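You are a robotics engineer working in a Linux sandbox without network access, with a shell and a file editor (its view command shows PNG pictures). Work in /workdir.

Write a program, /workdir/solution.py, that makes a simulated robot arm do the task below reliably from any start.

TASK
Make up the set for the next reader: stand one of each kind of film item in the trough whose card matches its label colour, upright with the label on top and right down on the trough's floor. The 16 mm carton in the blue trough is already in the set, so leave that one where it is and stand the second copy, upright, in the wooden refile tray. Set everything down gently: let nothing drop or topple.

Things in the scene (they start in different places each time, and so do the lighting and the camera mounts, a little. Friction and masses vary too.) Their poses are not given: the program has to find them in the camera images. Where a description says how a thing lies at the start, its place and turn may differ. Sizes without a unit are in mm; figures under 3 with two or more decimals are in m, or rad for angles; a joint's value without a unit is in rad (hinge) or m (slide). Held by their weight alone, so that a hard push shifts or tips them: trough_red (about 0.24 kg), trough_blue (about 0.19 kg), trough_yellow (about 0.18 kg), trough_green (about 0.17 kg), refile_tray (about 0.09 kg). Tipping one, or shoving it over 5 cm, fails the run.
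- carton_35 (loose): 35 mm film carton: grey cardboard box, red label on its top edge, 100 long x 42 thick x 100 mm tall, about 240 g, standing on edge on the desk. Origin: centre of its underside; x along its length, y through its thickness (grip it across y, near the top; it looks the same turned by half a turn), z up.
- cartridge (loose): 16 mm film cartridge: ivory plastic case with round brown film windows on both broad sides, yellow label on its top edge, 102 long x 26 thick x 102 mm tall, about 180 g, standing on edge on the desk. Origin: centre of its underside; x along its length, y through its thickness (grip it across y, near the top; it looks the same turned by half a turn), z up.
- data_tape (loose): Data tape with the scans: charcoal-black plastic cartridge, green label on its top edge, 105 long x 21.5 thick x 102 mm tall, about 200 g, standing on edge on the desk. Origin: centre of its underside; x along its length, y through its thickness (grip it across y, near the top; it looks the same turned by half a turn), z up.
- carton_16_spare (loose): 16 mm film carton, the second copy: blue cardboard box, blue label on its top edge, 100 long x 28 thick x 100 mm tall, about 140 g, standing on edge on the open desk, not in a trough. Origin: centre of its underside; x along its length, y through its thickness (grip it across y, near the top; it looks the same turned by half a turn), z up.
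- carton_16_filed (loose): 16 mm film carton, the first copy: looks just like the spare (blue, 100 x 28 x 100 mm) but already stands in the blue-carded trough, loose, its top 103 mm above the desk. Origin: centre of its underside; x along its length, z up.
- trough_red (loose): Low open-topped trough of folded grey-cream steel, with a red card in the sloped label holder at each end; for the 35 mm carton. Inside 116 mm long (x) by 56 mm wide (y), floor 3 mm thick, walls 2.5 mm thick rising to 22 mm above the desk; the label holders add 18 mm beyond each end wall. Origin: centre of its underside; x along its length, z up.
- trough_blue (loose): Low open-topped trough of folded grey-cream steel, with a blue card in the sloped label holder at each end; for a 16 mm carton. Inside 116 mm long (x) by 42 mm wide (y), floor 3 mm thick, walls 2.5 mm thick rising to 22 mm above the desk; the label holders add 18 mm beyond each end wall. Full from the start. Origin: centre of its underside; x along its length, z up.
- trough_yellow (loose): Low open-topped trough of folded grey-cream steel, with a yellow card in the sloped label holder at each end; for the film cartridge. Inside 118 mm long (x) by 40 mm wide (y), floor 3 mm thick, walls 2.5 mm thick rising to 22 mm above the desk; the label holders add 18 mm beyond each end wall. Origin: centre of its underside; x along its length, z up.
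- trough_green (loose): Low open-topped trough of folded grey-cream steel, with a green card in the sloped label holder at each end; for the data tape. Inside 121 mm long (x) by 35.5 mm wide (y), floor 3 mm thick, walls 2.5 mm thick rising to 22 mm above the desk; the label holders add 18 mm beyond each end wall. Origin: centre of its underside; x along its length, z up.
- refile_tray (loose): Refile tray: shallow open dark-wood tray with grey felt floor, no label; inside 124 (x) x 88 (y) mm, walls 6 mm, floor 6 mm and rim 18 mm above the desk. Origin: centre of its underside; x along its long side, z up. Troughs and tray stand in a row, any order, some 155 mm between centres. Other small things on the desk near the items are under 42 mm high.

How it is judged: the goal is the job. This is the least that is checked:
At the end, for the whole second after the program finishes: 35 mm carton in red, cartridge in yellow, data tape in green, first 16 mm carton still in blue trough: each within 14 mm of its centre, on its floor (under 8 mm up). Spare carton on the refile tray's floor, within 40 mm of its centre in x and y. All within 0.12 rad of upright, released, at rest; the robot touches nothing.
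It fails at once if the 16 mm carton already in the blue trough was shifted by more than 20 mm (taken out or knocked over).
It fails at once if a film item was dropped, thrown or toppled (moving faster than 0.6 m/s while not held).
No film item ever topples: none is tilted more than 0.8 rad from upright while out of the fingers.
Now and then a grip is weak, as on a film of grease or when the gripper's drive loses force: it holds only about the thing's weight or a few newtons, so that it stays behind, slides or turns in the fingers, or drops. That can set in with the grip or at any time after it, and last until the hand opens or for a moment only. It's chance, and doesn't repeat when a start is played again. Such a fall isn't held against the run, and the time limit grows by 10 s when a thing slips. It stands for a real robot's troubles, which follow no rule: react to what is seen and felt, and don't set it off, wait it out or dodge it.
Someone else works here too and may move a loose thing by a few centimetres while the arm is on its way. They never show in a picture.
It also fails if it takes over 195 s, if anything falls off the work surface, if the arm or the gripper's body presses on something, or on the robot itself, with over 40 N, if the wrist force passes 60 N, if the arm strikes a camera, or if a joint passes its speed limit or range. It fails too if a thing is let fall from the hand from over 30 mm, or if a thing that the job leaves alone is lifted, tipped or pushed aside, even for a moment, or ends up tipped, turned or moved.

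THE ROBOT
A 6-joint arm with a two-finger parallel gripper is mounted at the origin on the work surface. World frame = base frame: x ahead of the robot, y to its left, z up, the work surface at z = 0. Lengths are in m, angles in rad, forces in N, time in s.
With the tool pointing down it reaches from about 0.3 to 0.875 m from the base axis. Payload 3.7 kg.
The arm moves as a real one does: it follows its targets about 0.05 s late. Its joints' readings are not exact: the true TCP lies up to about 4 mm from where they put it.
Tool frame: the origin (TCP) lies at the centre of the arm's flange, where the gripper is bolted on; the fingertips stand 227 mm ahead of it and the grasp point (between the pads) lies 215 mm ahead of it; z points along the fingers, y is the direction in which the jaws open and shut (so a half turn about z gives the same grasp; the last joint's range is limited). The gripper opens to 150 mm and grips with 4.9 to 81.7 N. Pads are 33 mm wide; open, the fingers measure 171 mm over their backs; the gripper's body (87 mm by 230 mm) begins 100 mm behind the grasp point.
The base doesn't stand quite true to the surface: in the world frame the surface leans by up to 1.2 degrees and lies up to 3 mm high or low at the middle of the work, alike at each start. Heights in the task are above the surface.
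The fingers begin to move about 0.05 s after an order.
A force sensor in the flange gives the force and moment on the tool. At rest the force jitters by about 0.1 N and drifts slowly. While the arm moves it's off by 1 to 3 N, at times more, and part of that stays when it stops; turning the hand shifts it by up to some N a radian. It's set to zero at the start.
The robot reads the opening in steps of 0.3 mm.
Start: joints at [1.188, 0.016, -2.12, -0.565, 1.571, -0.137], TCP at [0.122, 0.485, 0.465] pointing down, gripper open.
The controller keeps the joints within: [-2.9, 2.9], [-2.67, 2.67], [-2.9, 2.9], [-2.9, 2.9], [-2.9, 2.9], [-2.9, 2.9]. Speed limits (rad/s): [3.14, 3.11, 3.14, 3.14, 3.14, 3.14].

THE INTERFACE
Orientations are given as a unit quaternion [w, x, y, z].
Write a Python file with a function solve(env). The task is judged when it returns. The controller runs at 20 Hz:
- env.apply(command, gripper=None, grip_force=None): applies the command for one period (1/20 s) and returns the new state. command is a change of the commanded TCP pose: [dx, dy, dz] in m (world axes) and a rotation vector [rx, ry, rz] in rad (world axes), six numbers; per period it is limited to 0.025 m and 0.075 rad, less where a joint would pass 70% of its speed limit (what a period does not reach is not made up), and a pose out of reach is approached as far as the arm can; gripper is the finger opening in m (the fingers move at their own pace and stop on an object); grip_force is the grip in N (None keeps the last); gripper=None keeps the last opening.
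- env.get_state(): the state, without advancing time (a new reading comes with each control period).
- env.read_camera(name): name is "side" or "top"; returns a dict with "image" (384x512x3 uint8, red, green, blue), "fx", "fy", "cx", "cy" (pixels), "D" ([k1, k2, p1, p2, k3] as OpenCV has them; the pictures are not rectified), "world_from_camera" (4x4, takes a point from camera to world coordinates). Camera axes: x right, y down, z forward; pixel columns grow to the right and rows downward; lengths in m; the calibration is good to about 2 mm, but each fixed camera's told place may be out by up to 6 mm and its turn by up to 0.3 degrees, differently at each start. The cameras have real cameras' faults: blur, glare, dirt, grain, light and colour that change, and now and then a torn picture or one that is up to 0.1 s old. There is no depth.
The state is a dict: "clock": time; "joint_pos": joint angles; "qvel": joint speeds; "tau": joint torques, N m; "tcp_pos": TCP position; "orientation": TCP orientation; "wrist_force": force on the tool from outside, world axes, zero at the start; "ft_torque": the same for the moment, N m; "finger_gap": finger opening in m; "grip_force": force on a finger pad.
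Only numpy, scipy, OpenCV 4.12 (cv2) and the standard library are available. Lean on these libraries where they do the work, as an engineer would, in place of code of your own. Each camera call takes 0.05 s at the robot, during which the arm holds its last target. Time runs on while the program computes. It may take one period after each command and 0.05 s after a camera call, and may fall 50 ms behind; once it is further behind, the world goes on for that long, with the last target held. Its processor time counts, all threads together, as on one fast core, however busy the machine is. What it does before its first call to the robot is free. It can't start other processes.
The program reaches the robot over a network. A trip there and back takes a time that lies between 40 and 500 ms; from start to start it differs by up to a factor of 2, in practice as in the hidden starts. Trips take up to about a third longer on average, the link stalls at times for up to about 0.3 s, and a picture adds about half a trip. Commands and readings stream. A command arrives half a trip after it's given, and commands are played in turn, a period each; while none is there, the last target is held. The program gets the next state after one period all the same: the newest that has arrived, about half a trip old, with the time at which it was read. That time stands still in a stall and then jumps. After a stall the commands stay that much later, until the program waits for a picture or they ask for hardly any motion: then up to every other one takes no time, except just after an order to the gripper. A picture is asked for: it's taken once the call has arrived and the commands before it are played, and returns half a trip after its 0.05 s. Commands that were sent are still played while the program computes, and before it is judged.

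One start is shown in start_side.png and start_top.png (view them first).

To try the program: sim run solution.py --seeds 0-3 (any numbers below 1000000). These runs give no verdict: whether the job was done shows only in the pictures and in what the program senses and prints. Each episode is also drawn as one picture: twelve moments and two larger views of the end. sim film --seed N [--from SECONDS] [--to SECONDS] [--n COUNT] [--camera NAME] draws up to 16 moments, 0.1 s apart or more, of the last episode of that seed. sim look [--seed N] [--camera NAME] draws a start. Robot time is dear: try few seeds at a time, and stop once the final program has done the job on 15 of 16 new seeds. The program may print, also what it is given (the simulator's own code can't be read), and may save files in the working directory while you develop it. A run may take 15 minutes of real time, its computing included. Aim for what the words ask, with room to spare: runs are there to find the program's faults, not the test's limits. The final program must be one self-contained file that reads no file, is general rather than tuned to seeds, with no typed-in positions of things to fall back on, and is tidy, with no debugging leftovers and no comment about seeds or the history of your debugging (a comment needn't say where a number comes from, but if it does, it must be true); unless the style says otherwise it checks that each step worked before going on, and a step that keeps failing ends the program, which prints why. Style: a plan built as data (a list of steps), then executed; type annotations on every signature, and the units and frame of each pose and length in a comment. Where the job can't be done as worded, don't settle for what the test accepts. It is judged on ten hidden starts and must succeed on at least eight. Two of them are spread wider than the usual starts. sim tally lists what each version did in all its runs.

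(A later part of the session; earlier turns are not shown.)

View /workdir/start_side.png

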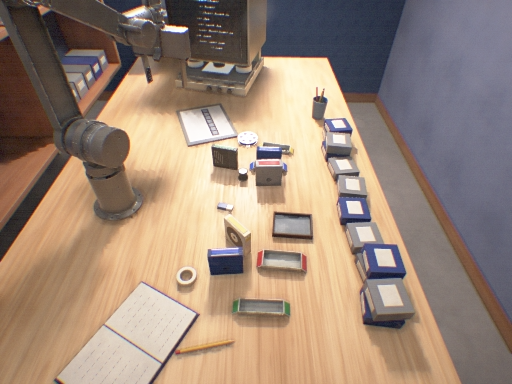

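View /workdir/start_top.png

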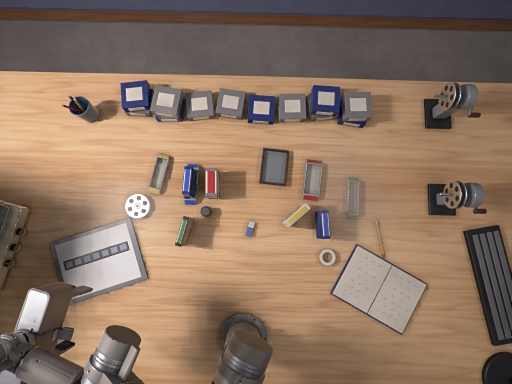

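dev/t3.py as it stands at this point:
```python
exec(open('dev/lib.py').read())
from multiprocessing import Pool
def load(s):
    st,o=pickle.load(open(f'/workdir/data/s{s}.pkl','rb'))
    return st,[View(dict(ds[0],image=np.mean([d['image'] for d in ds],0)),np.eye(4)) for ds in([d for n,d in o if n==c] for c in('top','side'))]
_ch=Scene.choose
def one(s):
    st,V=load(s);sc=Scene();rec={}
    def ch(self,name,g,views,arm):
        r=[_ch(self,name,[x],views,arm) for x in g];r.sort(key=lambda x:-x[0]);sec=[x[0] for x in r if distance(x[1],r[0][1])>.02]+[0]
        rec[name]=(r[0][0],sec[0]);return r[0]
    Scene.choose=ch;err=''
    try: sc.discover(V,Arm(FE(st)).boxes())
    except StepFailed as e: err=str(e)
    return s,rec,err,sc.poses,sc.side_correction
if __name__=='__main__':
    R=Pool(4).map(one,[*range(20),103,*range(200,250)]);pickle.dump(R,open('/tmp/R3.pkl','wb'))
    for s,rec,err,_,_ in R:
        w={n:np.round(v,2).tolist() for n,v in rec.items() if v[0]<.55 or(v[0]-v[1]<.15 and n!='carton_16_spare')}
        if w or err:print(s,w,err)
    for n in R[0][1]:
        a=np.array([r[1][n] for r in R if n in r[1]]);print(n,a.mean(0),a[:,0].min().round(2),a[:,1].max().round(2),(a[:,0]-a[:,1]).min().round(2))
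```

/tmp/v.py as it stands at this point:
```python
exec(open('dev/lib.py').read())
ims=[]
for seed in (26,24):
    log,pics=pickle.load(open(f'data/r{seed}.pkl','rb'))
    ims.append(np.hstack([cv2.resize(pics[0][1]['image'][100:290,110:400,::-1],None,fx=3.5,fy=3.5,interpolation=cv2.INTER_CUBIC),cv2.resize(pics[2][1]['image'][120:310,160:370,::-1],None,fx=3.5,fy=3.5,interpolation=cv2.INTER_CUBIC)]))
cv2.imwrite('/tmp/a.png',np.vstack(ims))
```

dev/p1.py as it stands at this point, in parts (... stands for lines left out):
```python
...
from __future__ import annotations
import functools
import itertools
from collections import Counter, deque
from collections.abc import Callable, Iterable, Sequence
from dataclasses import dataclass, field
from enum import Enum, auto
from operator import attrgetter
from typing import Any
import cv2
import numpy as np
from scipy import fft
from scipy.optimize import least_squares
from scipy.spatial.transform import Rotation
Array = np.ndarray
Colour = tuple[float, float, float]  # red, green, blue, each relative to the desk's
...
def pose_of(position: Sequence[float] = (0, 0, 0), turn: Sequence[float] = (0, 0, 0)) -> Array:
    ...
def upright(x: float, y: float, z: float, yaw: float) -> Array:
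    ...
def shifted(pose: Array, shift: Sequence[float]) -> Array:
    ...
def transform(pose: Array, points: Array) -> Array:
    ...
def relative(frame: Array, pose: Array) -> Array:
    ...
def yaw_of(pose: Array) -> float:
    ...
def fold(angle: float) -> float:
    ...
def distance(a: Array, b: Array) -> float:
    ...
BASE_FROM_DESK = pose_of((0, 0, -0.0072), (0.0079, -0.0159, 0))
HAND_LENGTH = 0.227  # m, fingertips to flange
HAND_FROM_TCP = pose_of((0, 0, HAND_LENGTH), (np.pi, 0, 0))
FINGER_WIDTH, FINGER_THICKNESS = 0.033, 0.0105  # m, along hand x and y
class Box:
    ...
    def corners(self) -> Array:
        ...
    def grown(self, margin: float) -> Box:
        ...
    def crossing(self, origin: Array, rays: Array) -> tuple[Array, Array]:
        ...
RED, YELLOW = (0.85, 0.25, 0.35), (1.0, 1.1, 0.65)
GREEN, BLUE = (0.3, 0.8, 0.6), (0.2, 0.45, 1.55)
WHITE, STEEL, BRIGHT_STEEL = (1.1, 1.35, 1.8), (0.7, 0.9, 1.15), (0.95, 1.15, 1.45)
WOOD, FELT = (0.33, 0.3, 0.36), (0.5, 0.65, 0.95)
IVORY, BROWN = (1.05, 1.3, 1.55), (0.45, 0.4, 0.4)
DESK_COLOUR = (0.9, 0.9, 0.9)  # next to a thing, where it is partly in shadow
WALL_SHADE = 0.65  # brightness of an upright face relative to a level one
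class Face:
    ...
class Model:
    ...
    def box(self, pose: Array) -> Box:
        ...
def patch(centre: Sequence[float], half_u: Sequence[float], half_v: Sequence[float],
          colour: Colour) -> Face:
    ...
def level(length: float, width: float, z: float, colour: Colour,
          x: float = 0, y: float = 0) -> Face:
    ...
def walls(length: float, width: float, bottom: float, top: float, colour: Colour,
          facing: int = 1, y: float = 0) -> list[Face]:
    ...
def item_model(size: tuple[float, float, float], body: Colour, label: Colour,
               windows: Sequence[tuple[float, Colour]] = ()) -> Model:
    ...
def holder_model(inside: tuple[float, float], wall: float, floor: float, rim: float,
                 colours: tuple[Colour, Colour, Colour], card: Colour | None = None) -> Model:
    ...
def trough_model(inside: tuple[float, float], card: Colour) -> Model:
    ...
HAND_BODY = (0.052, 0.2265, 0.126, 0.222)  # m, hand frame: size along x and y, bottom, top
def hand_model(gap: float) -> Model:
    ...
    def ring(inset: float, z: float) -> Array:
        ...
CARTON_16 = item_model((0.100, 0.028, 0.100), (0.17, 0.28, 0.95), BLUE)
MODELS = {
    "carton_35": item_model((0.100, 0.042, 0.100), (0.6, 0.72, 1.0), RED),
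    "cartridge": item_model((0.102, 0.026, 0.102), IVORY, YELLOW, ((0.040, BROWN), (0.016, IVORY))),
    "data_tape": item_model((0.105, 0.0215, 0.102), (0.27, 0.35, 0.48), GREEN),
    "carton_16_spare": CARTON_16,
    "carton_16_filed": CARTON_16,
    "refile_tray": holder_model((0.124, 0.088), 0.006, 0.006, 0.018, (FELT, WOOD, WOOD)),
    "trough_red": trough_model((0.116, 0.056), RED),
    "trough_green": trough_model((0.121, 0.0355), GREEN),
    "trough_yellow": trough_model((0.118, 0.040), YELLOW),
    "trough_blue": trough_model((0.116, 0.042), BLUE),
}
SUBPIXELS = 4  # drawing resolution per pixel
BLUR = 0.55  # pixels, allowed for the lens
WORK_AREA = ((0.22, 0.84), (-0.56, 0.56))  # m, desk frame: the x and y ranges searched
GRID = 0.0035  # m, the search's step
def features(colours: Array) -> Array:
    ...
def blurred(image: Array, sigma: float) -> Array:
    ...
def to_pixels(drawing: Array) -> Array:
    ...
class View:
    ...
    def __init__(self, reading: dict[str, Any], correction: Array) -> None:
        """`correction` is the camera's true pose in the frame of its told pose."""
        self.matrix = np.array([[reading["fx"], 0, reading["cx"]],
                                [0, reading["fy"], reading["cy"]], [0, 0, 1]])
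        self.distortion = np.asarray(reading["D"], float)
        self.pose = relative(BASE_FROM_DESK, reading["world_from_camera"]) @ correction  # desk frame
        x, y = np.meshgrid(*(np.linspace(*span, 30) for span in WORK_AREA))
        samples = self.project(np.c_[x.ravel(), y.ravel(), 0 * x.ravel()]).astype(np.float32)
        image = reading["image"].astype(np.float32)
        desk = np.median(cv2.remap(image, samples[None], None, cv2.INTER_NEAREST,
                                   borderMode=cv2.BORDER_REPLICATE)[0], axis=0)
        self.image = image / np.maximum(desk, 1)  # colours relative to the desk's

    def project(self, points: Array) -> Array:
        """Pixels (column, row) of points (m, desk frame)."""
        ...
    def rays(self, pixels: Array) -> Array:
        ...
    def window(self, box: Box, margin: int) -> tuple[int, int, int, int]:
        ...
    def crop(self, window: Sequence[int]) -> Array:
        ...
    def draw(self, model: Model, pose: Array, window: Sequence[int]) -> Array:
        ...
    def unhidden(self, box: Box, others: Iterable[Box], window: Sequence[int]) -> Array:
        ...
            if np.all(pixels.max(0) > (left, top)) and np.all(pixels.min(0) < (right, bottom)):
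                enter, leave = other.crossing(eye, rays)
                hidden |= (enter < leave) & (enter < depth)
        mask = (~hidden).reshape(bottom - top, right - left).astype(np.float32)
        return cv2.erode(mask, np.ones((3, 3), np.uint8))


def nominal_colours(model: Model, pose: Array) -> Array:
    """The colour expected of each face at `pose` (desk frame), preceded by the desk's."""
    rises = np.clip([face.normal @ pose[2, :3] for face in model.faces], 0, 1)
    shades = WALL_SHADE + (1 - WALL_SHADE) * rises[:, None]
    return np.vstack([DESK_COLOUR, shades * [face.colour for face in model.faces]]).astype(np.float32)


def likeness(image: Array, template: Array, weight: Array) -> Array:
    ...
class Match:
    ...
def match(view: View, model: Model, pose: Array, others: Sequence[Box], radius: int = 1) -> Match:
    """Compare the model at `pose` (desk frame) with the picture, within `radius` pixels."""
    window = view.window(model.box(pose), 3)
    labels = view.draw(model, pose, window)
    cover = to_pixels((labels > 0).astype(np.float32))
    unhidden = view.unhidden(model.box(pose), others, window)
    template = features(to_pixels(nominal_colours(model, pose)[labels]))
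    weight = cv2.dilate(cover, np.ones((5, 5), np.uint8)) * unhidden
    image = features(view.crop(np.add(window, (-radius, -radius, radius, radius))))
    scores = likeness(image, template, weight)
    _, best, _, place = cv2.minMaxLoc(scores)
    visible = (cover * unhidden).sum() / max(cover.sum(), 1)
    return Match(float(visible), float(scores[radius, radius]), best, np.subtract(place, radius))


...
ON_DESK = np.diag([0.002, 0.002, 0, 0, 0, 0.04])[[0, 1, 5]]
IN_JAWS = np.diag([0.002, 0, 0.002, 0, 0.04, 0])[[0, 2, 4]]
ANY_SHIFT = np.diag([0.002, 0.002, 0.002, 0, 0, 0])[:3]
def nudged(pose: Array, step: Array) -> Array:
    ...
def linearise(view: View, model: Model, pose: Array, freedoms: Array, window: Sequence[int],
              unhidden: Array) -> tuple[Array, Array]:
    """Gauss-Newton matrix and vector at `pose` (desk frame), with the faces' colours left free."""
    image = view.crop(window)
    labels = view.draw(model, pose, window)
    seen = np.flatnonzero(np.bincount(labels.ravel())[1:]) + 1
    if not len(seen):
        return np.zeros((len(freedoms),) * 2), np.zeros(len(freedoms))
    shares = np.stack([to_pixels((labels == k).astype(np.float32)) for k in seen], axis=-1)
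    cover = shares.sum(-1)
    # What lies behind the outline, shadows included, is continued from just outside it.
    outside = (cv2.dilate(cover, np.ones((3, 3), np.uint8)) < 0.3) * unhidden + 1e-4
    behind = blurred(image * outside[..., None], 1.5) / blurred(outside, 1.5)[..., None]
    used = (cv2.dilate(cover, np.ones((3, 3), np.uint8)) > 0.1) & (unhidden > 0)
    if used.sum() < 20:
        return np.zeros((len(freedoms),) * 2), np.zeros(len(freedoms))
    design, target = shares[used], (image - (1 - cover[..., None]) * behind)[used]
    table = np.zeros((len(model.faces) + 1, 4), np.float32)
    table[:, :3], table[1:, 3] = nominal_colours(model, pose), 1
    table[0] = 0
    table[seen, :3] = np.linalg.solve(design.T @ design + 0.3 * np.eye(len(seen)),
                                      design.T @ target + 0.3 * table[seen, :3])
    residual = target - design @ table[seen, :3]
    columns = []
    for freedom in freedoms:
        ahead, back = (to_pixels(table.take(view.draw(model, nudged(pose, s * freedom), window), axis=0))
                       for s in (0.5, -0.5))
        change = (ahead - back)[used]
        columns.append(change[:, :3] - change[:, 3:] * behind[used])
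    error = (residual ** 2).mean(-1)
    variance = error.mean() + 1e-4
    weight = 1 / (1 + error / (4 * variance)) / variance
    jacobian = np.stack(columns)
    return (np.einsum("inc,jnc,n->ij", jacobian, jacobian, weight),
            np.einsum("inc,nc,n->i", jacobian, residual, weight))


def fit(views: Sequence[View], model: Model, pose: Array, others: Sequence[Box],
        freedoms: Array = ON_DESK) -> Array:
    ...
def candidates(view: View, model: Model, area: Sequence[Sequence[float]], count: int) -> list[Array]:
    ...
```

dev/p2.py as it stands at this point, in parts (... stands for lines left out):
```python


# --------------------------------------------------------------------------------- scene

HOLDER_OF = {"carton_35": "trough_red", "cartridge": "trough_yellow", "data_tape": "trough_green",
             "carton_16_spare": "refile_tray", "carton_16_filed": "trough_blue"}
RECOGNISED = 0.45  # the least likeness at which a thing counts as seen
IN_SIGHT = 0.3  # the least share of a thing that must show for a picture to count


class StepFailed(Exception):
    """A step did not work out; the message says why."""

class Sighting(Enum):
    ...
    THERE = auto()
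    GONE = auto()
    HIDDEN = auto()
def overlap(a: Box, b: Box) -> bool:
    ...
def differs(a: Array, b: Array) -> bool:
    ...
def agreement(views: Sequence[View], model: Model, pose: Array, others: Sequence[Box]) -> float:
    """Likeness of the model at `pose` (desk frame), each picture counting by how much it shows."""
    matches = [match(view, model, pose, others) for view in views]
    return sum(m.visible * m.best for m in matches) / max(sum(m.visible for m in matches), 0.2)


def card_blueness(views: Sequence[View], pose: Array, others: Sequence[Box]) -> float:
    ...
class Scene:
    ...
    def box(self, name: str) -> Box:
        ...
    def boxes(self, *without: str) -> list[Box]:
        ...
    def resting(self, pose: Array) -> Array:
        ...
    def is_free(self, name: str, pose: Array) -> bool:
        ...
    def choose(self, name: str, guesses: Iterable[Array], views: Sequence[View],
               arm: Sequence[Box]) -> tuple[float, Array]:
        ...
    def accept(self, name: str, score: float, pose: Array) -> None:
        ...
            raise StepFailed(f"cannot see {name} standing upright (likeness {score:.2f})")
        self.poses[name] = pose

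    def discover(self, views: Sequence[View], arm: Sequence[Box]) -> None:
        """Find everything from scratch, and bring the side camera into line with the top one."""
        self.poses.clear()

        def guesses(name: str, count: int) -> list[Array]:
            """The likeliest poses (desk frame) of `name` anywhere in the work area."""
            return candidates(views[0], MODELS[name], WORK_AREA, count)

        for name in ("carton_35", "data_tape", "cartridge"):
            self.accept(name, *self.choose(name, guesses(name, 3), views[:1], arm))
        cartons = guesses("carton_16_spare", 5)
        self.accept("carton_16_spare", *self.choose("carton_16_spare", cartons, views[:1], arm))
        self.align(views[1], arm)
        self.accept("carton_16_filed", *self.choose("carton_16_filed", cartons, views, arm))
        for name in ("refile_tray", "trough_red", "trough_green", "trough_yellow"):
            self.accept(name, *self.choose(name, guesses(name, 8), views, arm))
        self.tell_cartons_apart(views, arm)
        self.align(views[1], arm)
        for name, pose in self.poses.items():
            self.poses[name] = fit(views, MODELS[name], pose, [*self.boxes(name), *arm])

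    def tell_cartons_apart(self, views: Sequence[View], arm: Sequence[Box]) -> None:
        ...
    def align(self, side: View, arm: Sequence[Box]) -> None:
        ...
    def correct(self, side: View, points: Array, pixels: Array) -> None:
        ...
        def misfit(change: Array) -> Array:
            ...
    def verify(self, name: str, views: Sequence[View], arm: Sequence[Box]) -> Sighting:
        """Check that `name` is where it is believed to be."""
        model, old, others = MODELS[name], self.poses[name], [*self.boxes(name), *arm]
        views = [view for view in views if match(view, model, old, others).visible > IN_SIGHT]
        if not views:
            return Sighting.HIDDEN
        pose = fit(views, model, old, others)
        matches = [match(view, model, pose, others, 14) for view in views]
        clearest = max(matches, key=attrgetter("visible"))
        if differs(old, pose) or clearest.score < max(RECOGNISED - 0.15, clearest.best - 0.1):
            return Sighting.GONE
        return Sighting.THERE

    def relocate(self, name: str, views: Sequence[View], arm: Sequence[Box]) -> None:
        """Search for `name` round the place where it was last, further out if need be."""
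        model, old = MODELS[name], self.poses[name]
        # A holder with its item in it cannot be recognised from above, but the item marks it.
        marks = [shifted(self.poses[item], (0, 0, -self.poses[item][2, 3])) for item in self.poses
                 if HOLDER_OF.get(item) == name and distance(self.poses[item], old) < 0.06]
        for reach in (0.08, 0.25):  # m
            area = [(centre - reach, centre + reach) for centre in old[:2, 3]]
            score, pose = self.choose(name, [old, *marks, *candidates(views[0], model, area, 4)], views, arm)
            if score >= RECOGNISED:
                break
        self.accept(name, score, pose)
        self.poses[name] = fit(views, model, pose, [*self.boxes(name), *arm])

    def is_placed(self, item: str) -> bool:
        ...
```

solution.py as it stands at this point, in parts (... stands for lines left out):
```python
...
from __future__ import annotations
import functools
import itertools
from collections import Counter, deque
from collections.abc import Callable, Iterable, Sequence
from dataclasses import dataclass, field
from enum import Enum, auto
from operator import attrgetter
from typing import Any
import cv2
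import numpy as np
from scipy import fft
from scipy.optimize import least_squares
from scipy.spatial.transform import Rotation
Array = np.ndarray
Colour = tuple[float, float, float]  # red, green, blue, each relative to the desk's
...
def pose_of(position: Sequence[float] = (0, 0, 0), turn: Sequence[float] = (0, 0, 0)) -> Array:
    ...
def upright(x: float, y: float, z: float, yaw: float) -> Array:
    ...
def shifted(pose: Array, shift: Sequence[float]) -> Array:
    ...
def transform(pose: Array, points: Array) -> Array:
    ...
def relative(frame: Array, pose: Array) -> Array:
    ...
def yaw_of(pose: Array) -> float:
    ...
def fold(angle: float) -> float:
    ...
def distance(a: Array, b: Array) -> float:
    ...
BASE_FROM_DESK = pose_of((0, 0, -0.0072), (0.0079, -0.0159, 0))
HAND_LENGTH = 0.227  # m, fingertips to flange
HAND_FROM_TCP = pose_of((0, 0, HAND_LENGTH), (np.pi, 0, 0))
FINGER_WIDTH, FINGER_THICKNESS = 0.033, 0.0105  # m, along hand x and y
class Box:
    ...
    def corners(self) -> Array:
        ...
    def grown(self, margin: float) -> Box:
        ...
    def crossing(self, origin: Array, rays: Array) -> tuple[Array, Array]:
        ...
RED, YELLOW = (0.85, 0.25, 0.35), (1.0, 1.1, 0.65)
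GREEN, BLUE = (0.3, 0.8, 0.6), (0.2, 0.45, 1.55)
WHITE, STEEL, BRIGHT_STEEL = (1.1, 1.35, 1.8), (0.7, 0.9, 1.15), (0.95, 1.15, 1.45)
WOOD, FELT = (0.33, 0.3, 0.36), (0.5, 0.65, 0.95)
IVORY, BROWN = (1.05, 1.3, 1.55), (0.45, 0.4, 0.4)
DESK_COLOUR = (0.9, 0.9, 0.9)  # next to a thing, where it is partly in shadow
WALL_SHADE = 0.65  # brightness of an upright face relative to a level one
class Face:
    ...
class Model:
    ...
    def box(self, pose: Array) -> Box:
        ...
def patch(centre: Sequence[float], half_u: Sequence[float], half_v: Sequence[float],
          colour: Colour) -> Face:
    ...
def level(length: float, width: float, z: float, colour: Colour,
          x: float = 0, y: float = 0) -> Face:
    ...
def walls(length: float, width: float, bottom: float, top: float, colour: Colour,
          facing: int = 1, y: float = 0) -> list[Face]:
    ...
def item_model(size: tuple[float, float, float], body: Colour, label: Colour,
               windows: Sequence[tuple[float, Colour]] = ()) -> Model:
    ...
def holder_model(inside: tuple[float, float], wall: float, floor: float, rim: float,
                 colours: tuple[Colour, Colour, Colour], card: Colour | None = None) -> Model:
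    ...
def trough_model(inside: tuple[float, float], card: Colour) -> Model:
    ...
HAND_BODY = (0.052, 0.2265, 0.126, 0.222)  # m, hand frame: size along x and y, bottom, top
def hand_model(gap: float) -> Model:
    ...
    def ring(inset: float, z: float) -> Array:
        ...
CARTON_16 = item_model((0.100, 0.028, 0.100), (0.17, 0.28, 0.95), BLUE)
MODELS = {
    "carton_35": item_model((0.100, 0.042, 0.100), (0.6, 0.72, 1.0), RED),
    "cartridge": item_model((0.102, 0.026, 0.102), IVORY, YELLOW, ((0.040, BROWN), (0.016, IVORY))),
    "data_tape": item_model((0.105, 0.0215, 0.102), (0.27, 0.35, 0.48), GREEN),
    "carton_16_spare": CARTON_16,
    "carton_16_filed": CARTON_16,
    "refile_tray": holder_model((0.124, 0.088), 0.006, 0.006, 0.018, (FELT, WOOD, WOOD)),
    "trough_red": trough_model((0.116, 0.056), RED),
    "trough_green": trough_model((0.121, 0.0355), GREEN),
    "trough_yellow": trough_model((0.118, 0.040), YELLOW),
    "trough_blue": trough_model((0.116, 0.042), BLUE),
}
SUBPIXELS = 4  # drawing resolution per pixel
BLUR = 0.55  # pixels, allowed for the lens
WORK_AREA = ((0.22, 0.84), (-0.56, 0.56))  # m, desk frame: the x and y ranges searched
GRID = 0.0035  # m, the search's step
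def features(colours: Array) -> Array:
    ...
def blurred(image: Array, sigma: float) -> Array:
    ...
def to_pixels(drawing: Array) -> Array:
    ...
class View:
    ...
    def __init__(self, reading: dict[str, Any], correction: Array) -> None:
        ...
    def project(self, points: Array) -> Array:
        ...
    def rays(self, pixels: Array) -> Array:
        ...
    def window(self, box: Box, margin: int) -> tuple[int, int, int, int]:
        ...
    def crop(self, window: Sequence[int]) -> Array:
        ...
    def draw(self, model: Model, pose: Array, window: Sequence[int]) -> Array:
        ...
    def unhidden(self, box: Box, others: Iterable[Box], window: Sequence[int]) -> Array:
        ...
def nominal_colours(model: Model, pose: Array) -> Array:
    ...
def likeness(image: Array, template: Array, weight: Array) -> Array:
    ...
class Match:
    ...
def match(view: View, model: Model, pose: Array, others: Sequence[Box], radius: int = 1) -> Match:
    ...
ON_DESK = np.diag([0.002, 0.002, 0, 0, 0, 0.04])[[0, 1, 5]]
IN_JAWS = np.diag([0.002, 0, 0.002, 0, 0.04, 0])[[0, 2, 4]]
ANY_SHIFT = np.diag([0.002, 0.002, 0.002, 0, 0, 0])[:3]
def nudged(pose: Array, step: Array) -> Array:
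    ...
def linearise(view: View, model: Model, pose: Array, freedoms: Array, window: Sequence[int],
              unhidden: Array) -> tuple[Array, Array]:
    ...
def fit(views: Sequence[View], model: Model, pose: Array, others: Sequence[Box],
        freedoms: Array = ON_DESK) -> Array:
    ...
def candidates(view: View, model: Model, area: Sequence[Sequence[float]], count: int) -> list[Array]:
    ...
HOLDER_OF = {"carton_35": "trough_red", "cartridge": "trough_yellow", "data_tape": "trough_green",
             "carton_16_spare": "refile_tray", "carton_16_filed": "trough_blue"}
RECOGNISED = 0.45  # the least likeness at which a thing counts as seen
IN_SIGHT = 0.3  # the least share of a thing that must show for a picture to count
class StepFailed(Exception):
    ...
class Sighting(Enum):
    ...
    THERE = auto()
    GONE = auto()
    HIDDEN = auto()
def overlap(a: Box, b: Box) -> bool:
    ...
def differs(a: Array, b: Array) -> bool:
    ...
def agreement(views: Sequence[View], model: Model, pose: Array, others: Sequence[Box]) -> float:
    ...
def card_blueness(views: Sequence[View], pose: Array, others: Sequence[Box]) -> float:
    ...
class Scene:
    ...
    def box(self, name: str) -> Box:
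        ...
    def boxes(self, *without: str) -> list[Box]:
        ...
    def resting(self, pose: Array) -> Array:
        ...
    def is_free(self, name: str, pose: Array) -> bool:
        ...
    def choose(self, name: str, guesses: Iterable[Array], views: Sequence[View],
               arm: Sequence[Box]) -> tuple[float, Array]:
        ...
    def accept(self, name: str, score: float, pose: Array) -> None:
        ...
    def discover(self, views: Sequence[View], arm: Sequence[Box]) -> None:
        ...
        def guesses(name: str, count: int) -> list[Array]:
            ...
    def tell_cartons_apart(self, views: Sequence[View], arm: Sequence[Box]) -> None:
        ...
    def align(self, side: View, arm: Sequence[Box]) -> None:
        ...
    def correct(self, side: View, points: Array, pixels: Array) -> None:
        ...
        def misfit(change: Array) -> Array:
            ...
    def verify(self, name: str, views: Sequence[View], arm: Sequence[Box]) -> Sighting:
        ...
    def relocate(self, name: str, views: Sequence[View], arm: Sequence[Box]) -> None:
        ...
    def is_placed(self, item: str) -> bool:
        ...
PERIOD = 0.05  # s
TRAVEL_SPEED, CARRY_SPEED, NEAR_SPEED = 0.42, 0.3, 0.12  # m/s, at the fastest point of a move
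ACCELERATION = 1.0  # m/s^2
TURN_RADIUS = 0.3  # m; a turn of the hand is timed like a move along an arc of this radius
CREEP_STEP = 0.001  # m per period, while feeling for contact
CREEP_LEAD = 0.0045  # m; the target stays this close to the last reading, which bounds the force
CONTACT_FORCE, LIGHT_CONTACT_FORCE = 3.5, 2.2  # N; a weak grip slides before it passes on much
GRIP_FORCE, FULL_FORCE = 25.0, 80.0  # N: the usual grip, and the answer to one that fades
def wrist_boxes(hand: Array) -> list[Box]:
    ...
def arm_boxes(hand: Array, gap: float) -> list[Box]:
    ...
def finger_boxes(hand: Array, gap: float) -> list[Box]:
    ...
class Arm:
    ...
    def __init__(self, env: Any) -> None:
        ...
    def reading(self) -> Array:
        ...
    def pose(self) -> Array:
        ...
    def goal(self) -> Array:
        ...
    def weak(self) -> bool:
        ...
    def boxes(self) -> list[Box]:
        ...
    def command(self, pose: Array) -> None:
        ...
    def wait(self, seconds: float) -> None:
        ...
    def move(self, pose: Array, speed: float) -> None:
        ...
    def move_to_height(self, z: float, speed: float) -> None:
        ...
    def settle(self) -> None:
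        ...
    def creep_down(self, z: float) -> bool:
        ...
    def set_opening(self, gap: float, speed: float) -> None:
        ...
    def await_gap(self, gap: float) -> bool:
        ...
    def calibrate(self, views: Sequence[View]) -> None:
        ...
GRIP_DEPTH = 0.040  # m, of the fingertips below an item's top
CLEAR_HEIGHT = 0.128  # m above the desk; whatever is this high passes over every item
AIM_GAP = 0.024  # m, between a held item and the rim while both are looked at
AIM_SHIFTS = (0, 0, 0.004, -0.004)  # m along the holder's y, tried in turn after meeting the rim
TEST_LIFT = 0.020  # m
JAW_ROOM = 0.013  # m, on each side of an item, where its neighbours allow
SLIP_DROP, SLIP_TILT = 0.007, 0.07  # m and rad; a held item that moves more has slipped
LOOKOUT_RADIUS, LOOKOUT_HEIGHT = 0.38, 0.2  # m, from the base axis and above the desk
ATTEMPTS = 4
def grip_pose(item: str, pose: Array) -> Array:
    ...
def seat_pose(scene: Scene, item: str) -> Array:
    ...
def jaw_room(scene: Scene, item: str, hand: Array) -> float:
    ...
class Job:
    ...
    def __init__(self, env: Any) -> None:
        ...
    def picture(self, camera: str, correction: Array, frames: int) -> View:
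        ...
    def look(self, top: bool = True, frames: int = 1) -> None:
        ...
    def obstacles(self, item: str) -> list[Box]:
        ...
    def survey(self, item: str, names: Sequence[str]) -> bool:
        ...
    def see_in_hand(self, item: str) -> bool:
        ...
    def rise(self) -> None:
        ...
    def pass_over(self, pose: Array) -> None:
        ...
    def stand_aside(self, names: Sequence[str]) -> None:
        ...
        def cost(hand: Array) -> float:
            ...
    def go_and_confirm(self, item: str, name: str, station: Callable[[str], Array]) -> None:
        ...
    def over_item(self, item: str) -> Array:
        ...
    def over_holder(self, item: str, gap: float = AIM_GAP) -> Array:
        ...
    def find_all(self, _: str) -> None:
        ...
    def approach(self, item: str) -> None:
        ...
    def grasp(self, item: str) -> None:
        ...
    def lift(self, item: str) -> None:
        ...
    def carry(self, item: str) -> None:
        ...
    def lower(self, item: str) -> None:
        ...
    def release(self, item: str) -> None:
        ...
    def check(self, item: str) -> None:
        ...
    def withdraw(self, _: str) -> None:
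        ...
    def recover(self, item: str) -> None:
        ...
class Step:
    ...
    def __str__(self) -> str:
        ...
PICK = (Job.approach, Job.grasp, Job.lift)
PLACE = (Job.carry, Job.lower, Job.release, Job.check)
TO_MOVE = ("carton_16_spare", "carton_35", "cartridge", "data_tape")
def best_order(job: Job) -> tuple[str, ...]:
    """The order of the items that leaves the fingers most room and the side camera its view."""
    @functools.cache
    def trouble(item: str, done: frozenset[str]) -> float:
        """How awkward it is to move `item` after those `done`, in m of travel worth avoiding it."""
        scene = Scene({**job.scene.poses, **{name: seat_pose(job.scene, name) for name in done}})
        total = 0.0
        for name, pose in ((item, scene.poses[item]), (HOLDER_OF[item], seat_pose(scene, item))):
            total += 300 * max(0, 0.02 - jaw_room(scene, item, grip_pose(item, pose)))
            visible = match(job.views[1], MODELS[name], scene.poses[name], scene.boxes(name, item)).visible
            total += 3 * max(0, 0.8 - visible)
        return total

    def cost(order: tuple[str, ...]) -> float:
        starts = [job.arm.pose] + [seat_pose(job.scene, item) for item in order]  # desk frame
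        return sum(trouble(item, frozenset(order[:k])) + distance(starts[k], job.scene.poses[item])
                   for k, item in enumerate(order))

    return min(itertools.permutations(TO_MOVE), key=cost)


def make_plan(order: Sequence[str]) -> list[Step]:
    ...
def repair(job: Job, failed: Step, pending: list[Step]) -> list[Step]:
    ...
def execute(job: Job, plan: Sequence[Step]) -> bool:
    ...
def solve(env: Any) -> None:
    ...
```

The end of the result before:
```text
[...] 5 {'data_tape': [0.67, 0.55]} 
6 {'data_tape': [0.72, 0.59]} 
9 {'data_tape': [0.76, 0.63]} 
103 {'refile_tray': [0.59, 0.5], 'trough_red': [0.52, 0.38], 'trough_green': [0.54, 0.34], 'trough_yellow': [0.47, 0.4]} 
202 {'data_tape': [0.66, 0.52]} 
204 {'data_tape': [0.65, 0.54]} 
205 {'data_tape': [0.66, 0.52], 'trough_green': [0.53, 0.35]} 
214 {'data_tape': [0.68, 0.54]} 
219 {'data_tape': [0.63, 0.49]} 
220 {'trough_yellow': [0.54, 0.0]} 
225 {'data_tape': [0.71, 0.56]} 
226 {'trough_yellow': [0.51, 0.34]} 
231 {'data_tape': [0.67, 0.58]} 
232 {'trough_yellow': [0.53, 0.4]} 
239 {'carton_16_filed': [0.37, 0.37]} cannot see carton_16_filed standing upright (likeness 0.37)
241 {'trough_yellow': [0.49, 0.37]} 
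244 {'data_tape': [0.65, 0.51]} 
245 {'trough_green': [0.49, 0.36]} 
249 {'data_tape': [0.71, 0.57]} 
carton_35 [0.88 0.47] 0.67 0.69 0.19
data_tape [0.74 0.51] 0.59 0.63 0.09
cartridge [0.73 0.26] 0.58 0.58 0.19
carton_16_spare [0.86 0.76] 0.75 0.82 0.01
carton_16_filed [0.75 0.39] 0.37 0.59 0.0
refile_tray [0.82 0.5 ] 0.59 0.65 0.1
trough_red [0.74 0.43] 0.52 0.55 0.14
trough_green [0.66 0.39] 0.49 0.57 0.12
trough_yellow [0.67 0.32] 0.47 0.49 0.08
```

```bash
cd /workdir; cat > /tmp/v.py <<'E'
exec(open('dev/t3.py').read().split("if __name__")[0])
R={r[0]:r for r in pickle.load(open('/tmp/R3.pkl','rb'))};ims=[]
for s in(103,239,241):
    st,V=load(s);P=R[s][3];V[1].pose=V[1].pose@R[s][4];sc=Scene(P)
    ims.append(np.hstack([overlay(v,[(MODELS[n],p,sc.boxes(n)) for n,p in P.items()] if k else [],w) for k,(v,w) in enumerate(zip(V,((115,110,395,280),(170,115,350,285))))]))
    print(s,{n:[round(match(v,MODELS[n],p,sc.boxes(n)).best,2) for v in V] for n,p in P.items()})
cv2.imwrite('/tmp/a.png',np.vstack(ims))
E
python3 /tmp/v.py
```

View /tmp/a.png

```text
103 {'carton_35': [0.84, 0.79], 'data_tape': [0.62, 0.62], 'cartridge': [0.72, 0.68], 'carton_16_spare': [0.84, 0.73], 'carton_16_filed': [0.81, 0.77], 'refile_tray': [0.73, 0.44], 'trough_red': [0.7, 0.35], 'trough_green': [0.52, 0.6], 'trough_yellow': [0.64, 0.31], 'trough_blue': [0.77, 0.72]}
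239 {'carton_35': [0.67, 0.5], 'data_tape': [0.74, 0.8], 'cartridge': [0.58, 0.59], 'carton_16_spare': [0.75, 0.8]}
241 {'carton_35': [0.8, 0.64], 'data_tape': [0.69, 0.79], 'cartridge': [0.74, 0.75], 'carton_16_spare': [0.83, 0.84], 'carton_16_filed': [0.86, 0.69], 'refile_tray': [0.81, 0.82], 'trough_red': [0.77, 0.73], 'trough_green': [0.61, 0.68], 'trough_yellow': [0.61, 0.41], 'trough_blue': [0.66, 0.59]}
```

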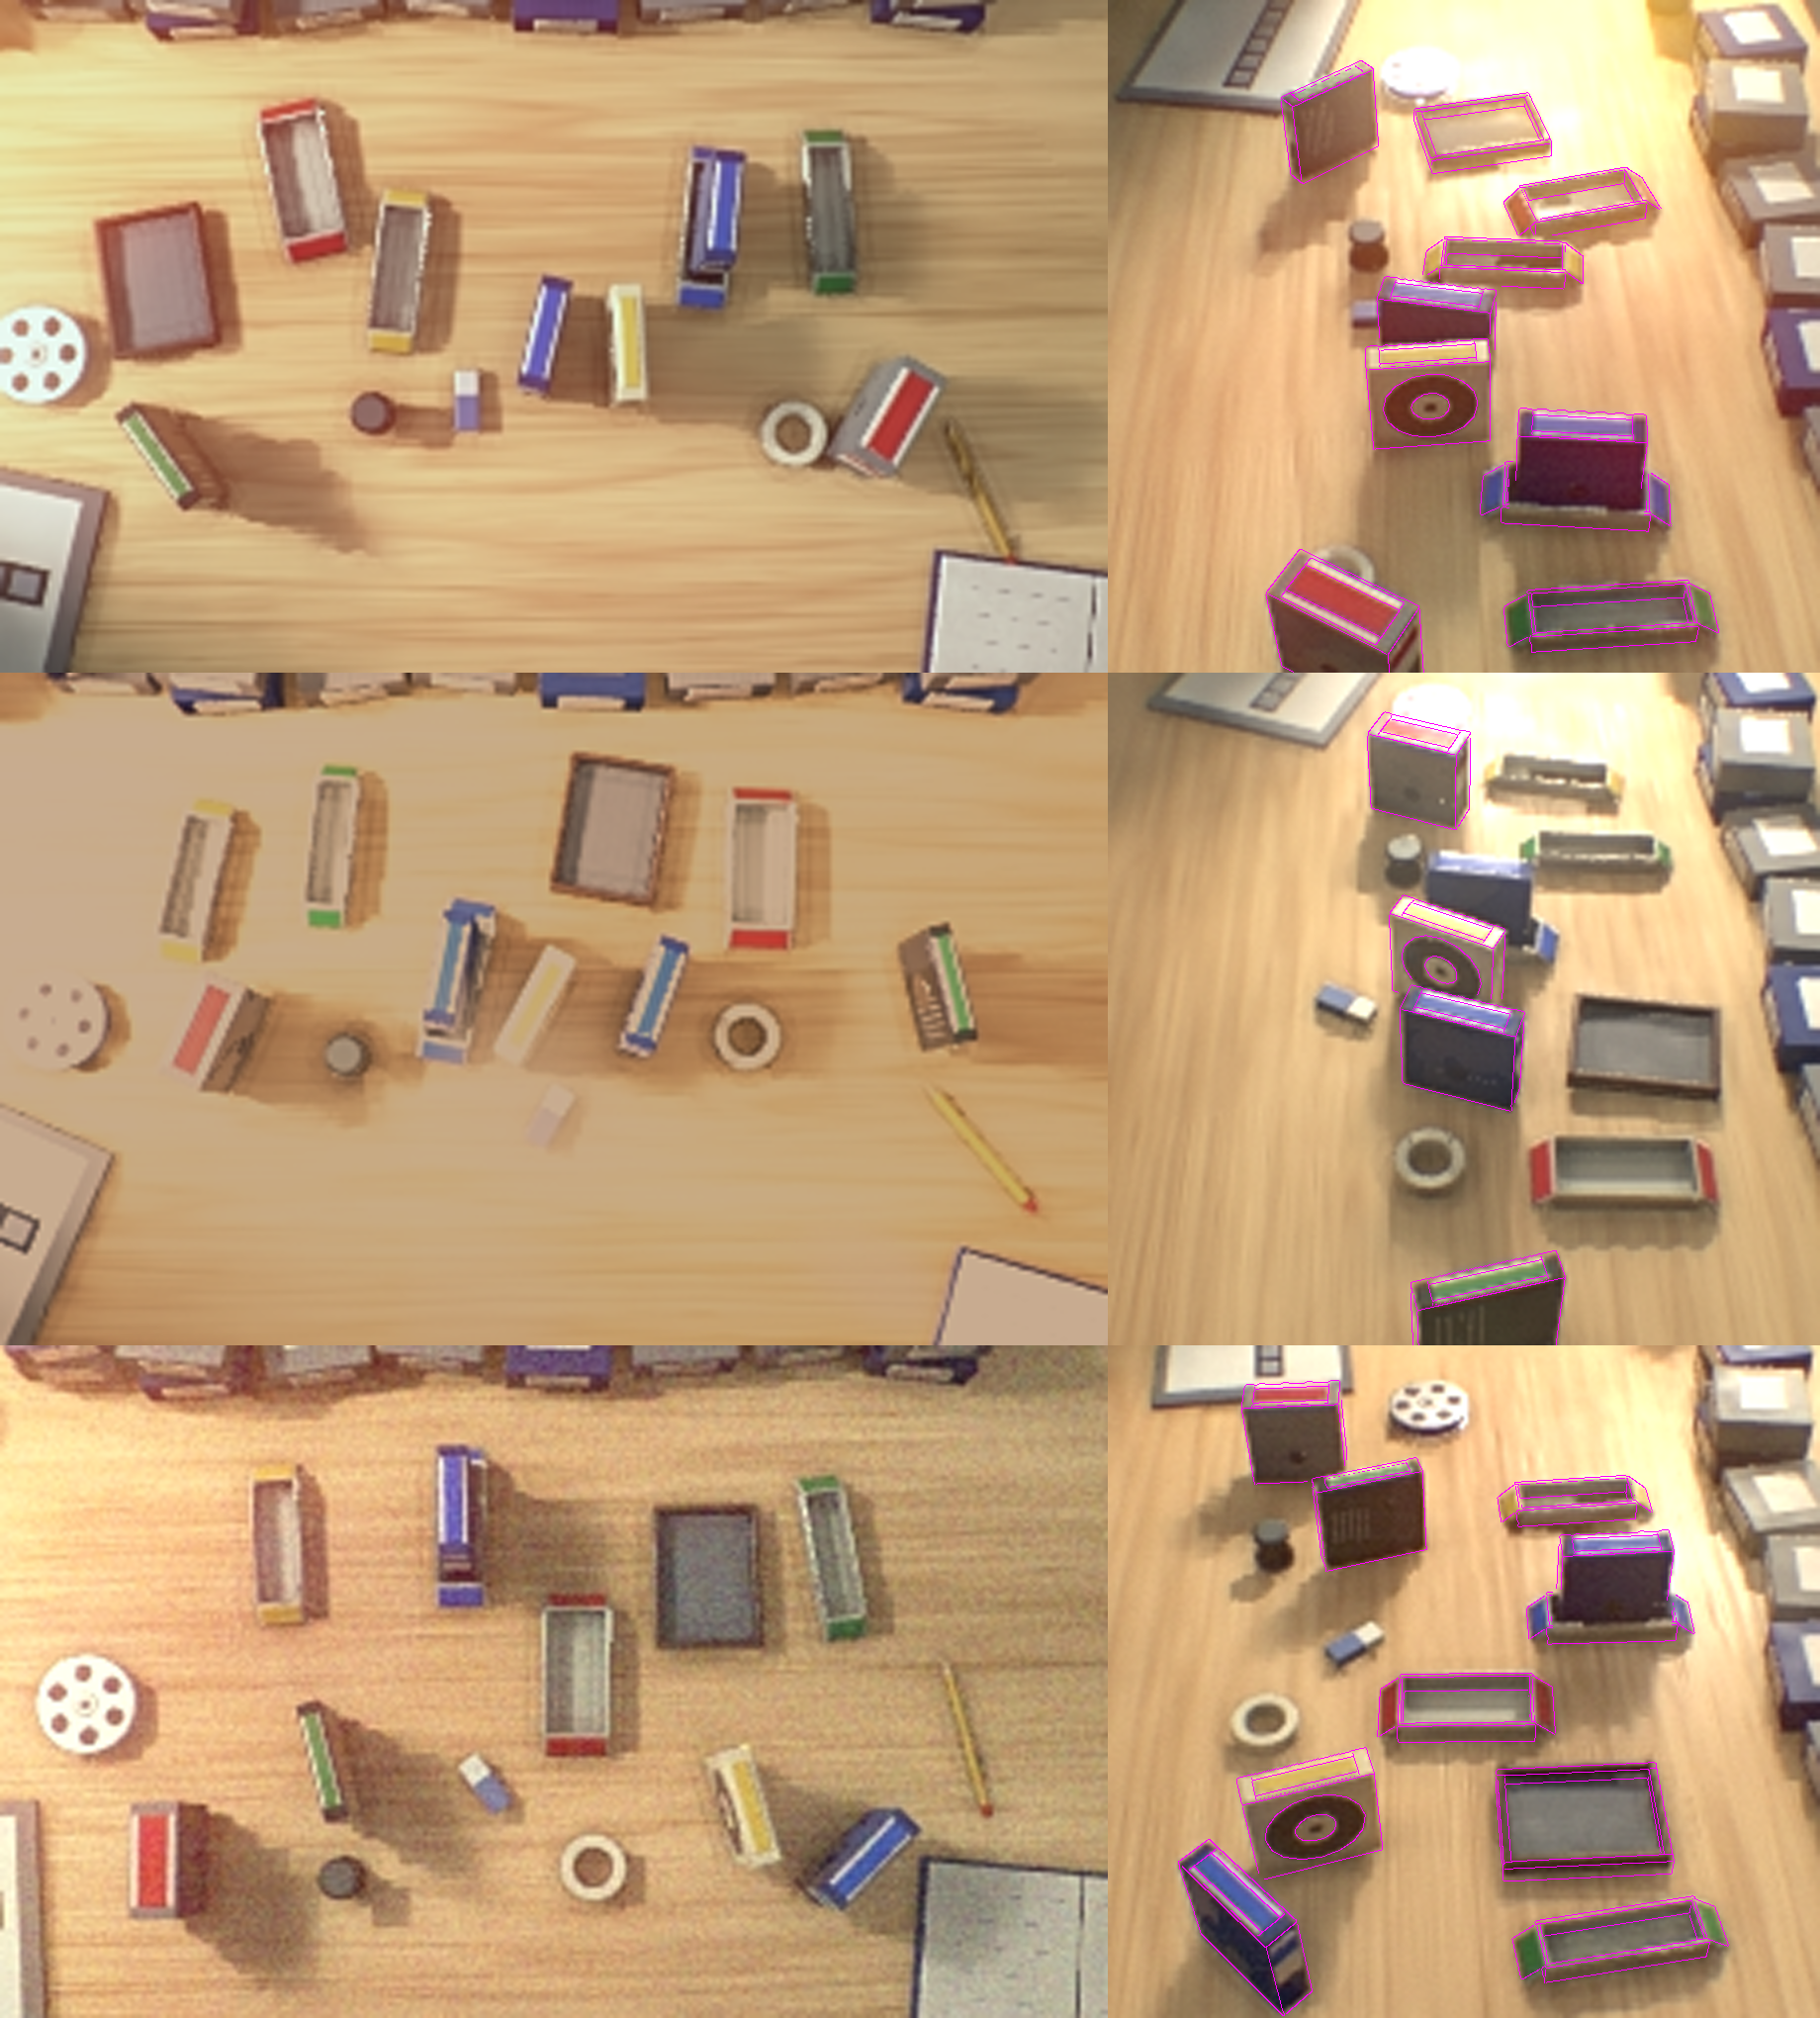

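```bash
cd /workdir; cp /tmp/R3.pkl /tmp/R3old.pkl; python3 - <<'E'
s=open('dev/p1.py').read()
s=s.replace('''  # colours relative to the desk's

    def project''','''  # colours relative to the desk's
        self.ceiling = 255 / np.maximum(desk, 1)  # the colour at which the picture is burnt out

    def project''')
s=s.replace('''def nominal_colours(model: Model, pose: Array) -> Array:''','''def nominal_colours(view: View, model: Model, pose: Array) -> Array:''')
s=s.replace('''    return np.vstack([DESK_COLOUR, shades * [face.colour for face in model.faces]]).astype(np.float32)''','''    colours = np.vstack([DESK_COLOUR, shades * [face.colour for face in model.faces]])
    return np.minimum(colours, view.ceiling).astype(np.float32)''')
s=s.replace("nominal_colours(model, pose","nominal_colours(view, model, pose")
open('dev/p1.py','w').write(s)
s=open('dev/p2.py').read()
s=s.replace('''    return sum(m.visible * m.best for m in matches) / max(sum(m.visible for m in matches), 0.2)''','''    weights = [trust * m.visible for trust, m in zip(TRUST, matches)]
    return sum(weight * m.best for weight, m in zip(weights, matches)) / max(sum(weights), 0.2)''')
s=s.replace("RECOGNISED = 0.45  # the least likeness at which a thing counts as seen","RECOGNISED, CERTAIN = 0.35, 0.5  # likeness at which a thing counts as seen, and a search may end\nTRUST = (1.0, 0.6)  # in the top and the side picture; the side one suffers more from glare")
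s=s.replace("max(RECOGNISED - 0.15, clearest.best - 0.1)","max(RECOGNISED - 0.05, clearest.best - 0.1)")
s=s.replace("if score >= RECOGNISED:\n                break","if score >= CERTAIN:\n                break")
a=s.index('        def guesses(');b=s.index('        self.tell_cartons_apart(')
s=s[:a]+'''        @functools.cache
        def guesses(name: str) -> list[Array]:
            """The likeliest poses (desk frame) of `name` anywhere in the work area."""
            return candidates(views[0], MODELS[name], WORK_AREA, 14)

        for name in ("carton_35", "cartridge", "carton_16_spare"):
            self.accept(name, *self.choose(name, guesses(name)[:4], views[:1], arm))
        self.align(views[1], arm)
        self.accept("carton_16_filed", *self.choose("carton_16_filed", guesses("carton_16_spare"), views, arm))
        for name in ("data_tape", "refile_tray", "trough_red", "trough_green", "trough_yellow"):
            self.accept(name, *self.choose(name, guesses(name), views, arm))
'''+s[b:]
open('dev/p2.py','w').write(s)
E
cat >> dev/t3.py <<'E'
    for r,o in zip(R,pickle.load(open('/tmp/R3old.pkl','rb'))):
        d={n:round(1000*distance(p,o[3][n]),1) for n,p in r[3].items() if n in o[3] and distance(p,o[3][n])>.0025}
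        if d:print('changed',r[0],d)
E
time OMP_NUM_THREADS=1 python3 dev/t3.py
```

```text
3 {'carton_16_filed': [0.71, 0.57]} 
7 {'carton_16_filed': [0.75, 0.62]} 
11 {'carton_16_filed': [0.62, 0.52]} 
103 {'refile_tray': [0.62, 0.48], 'trough_red': [0.57, 0.5], 'trough_green': [0.53, 0.35], 'trough_yellow': [0.51, 0.44]} 
226 {'trough_yellow': [0.55, 0.37]} 
227 {'carton_16_filed': [0.79, 0.64]} 
234 {'carton_16_filed': [0.76, 0.62]} 
239 {'carton_35': [0.61, 0.51], 'cartridge': [0.35, 0.31], 'carton_16_filed': [0.65, 0.52], 'trough_green': [0.53, 0.31], 'trough_yellow': [0.38, 0.34]} 
241 {'trough_yellow': [0.52, 0.38]} 
245 {'trough_green': [0.52, 0.37]} 
247 {'cartridge': [0.49, 0.28]} 
248 {'carton_16_filed': [0.75, 0.61], 'trough_red': [0.62, 0.5]} 
carton_35 [0.88 0.52] 0.61 0.69 0.1
cartridge [0.72 0.32] 0.35 0.58 0.05
carton_16_spare [0.86 0.76] 0.76 0.82 0.01
carton_16_filed [0.75 0.51] 0.62 0.64 0.1
data_tape [0.74 0.45] 0.59 0.6 0.17
refile_tray [0.82 0.53] 0.62 0.66 0.14
trough_red [0.75 0.44] 0.57 0.56 0.07
trough_green [0.66 0.39] 0.52 0.56 0.15
trough_yellow [0.67 0.41] 0.38 0.49 0.04

real	0m54.401s
user	3m11.437s
sys	0m3.995s
```

```bash
cd /workdir; python3 - <<'E'
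s=open('dev/p1.py').read()
s=s.replace('''        self.ceiling = 255 / np.maximum(desk, 1)  # the colour at which the picture is burnt out
''','')
s=s.replace('''def nominal_colours(view: View, model''','''def nominal_colours(model''')
s=s.replace('''    colours = np.vstack([DESK_COLOUR, shades * [face.colour for face in model.faces]])
    return np.minimum(colours, view.ceiling).astype(np.float32)''','''    return np.vstack([DESK_COLOUR, shades * [face.colour for face in model.faces]]).astype(np.float32)''')
s=s.replace("nominal_colours(view, model, pose","nominal_colours(model, pose")
open('dev/p1.py','w').write(s)
E
OMP_NUM_THREADS=1 python3 dev/t3.py; sed -i 's/for s in(103,239,241)/for s in(239,)/; s/ if k else \[\]//' /tmp/v.py; python3 /tmp/v.py
```

View /tmp/a.png

```text
3 {'carton_16_filed': [0.71, 0.57]} 
7 {'carton_16_filed': [0.75, 0.62]} 
103 {'refile_tray': [0.62, 0.48], 'trough_red': [0.57, 0.5], 'trough_green': [0.53, 0.35], 'trough_yellow': [0.51, 0.44]} 
226 {'trough_yellow': [0.55, 0.37]} 
227 {'carton_16_filed': [0.79, 0.64]} 
234 {'carton_16_filed': [0.76, 0.62]} 
239 {'carton_16_filed': [0.62, 0.49], 'trough_green': [0.54, 0.32], 'trough_yellow': [0.38, 0.32]} 
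241 {'trough_yellow': [0.52, 0.38]} 
245 {'trough_green': [0.52, 0.37]} 
248 {'carton_16_filed': [0.75, 0.61], 'trough_red': [0.62, 0.5]} 
carton_35 [0.88 0.52] 0.67 0.69 0.19
cartridge [0.73 0.32] 0.58 0.58 0.17
carton_16_spare [0.86 0.76] 0.75 0.82 0.01
carton_16_filed [0.75 0.5 ] 0.6 0.64 0.13
data_tape [0.74 0.44] 0.6 0.6 0.17
refile_tray [0.82 0.53] 0.62 0.66 0.14
trough_red [0.75 0.44] 0.57 0.56 0.07
trough_green [0.66 0.39] 0.52 0.56 0.15
trough_yellow [0.67 0.41] 0.38 0.49 0.06
239 {'carton_35': [0.67, 0.5], 'cartridge': [0.59, 0.59], 'carton_16_spare': [0.75, 0.8], 'carton_16_filed': [0.56, 0.79], 'data_tape': [0.73, 0.79], 'refile_tray': [0.75, 0.78], 'trough_red': [0.79, 0.73], 'trough_green': [0.58, 0.48], 'trough_yellow': [0.36, 0.38], 'trough_blue': [0.62, 0.7]}
```

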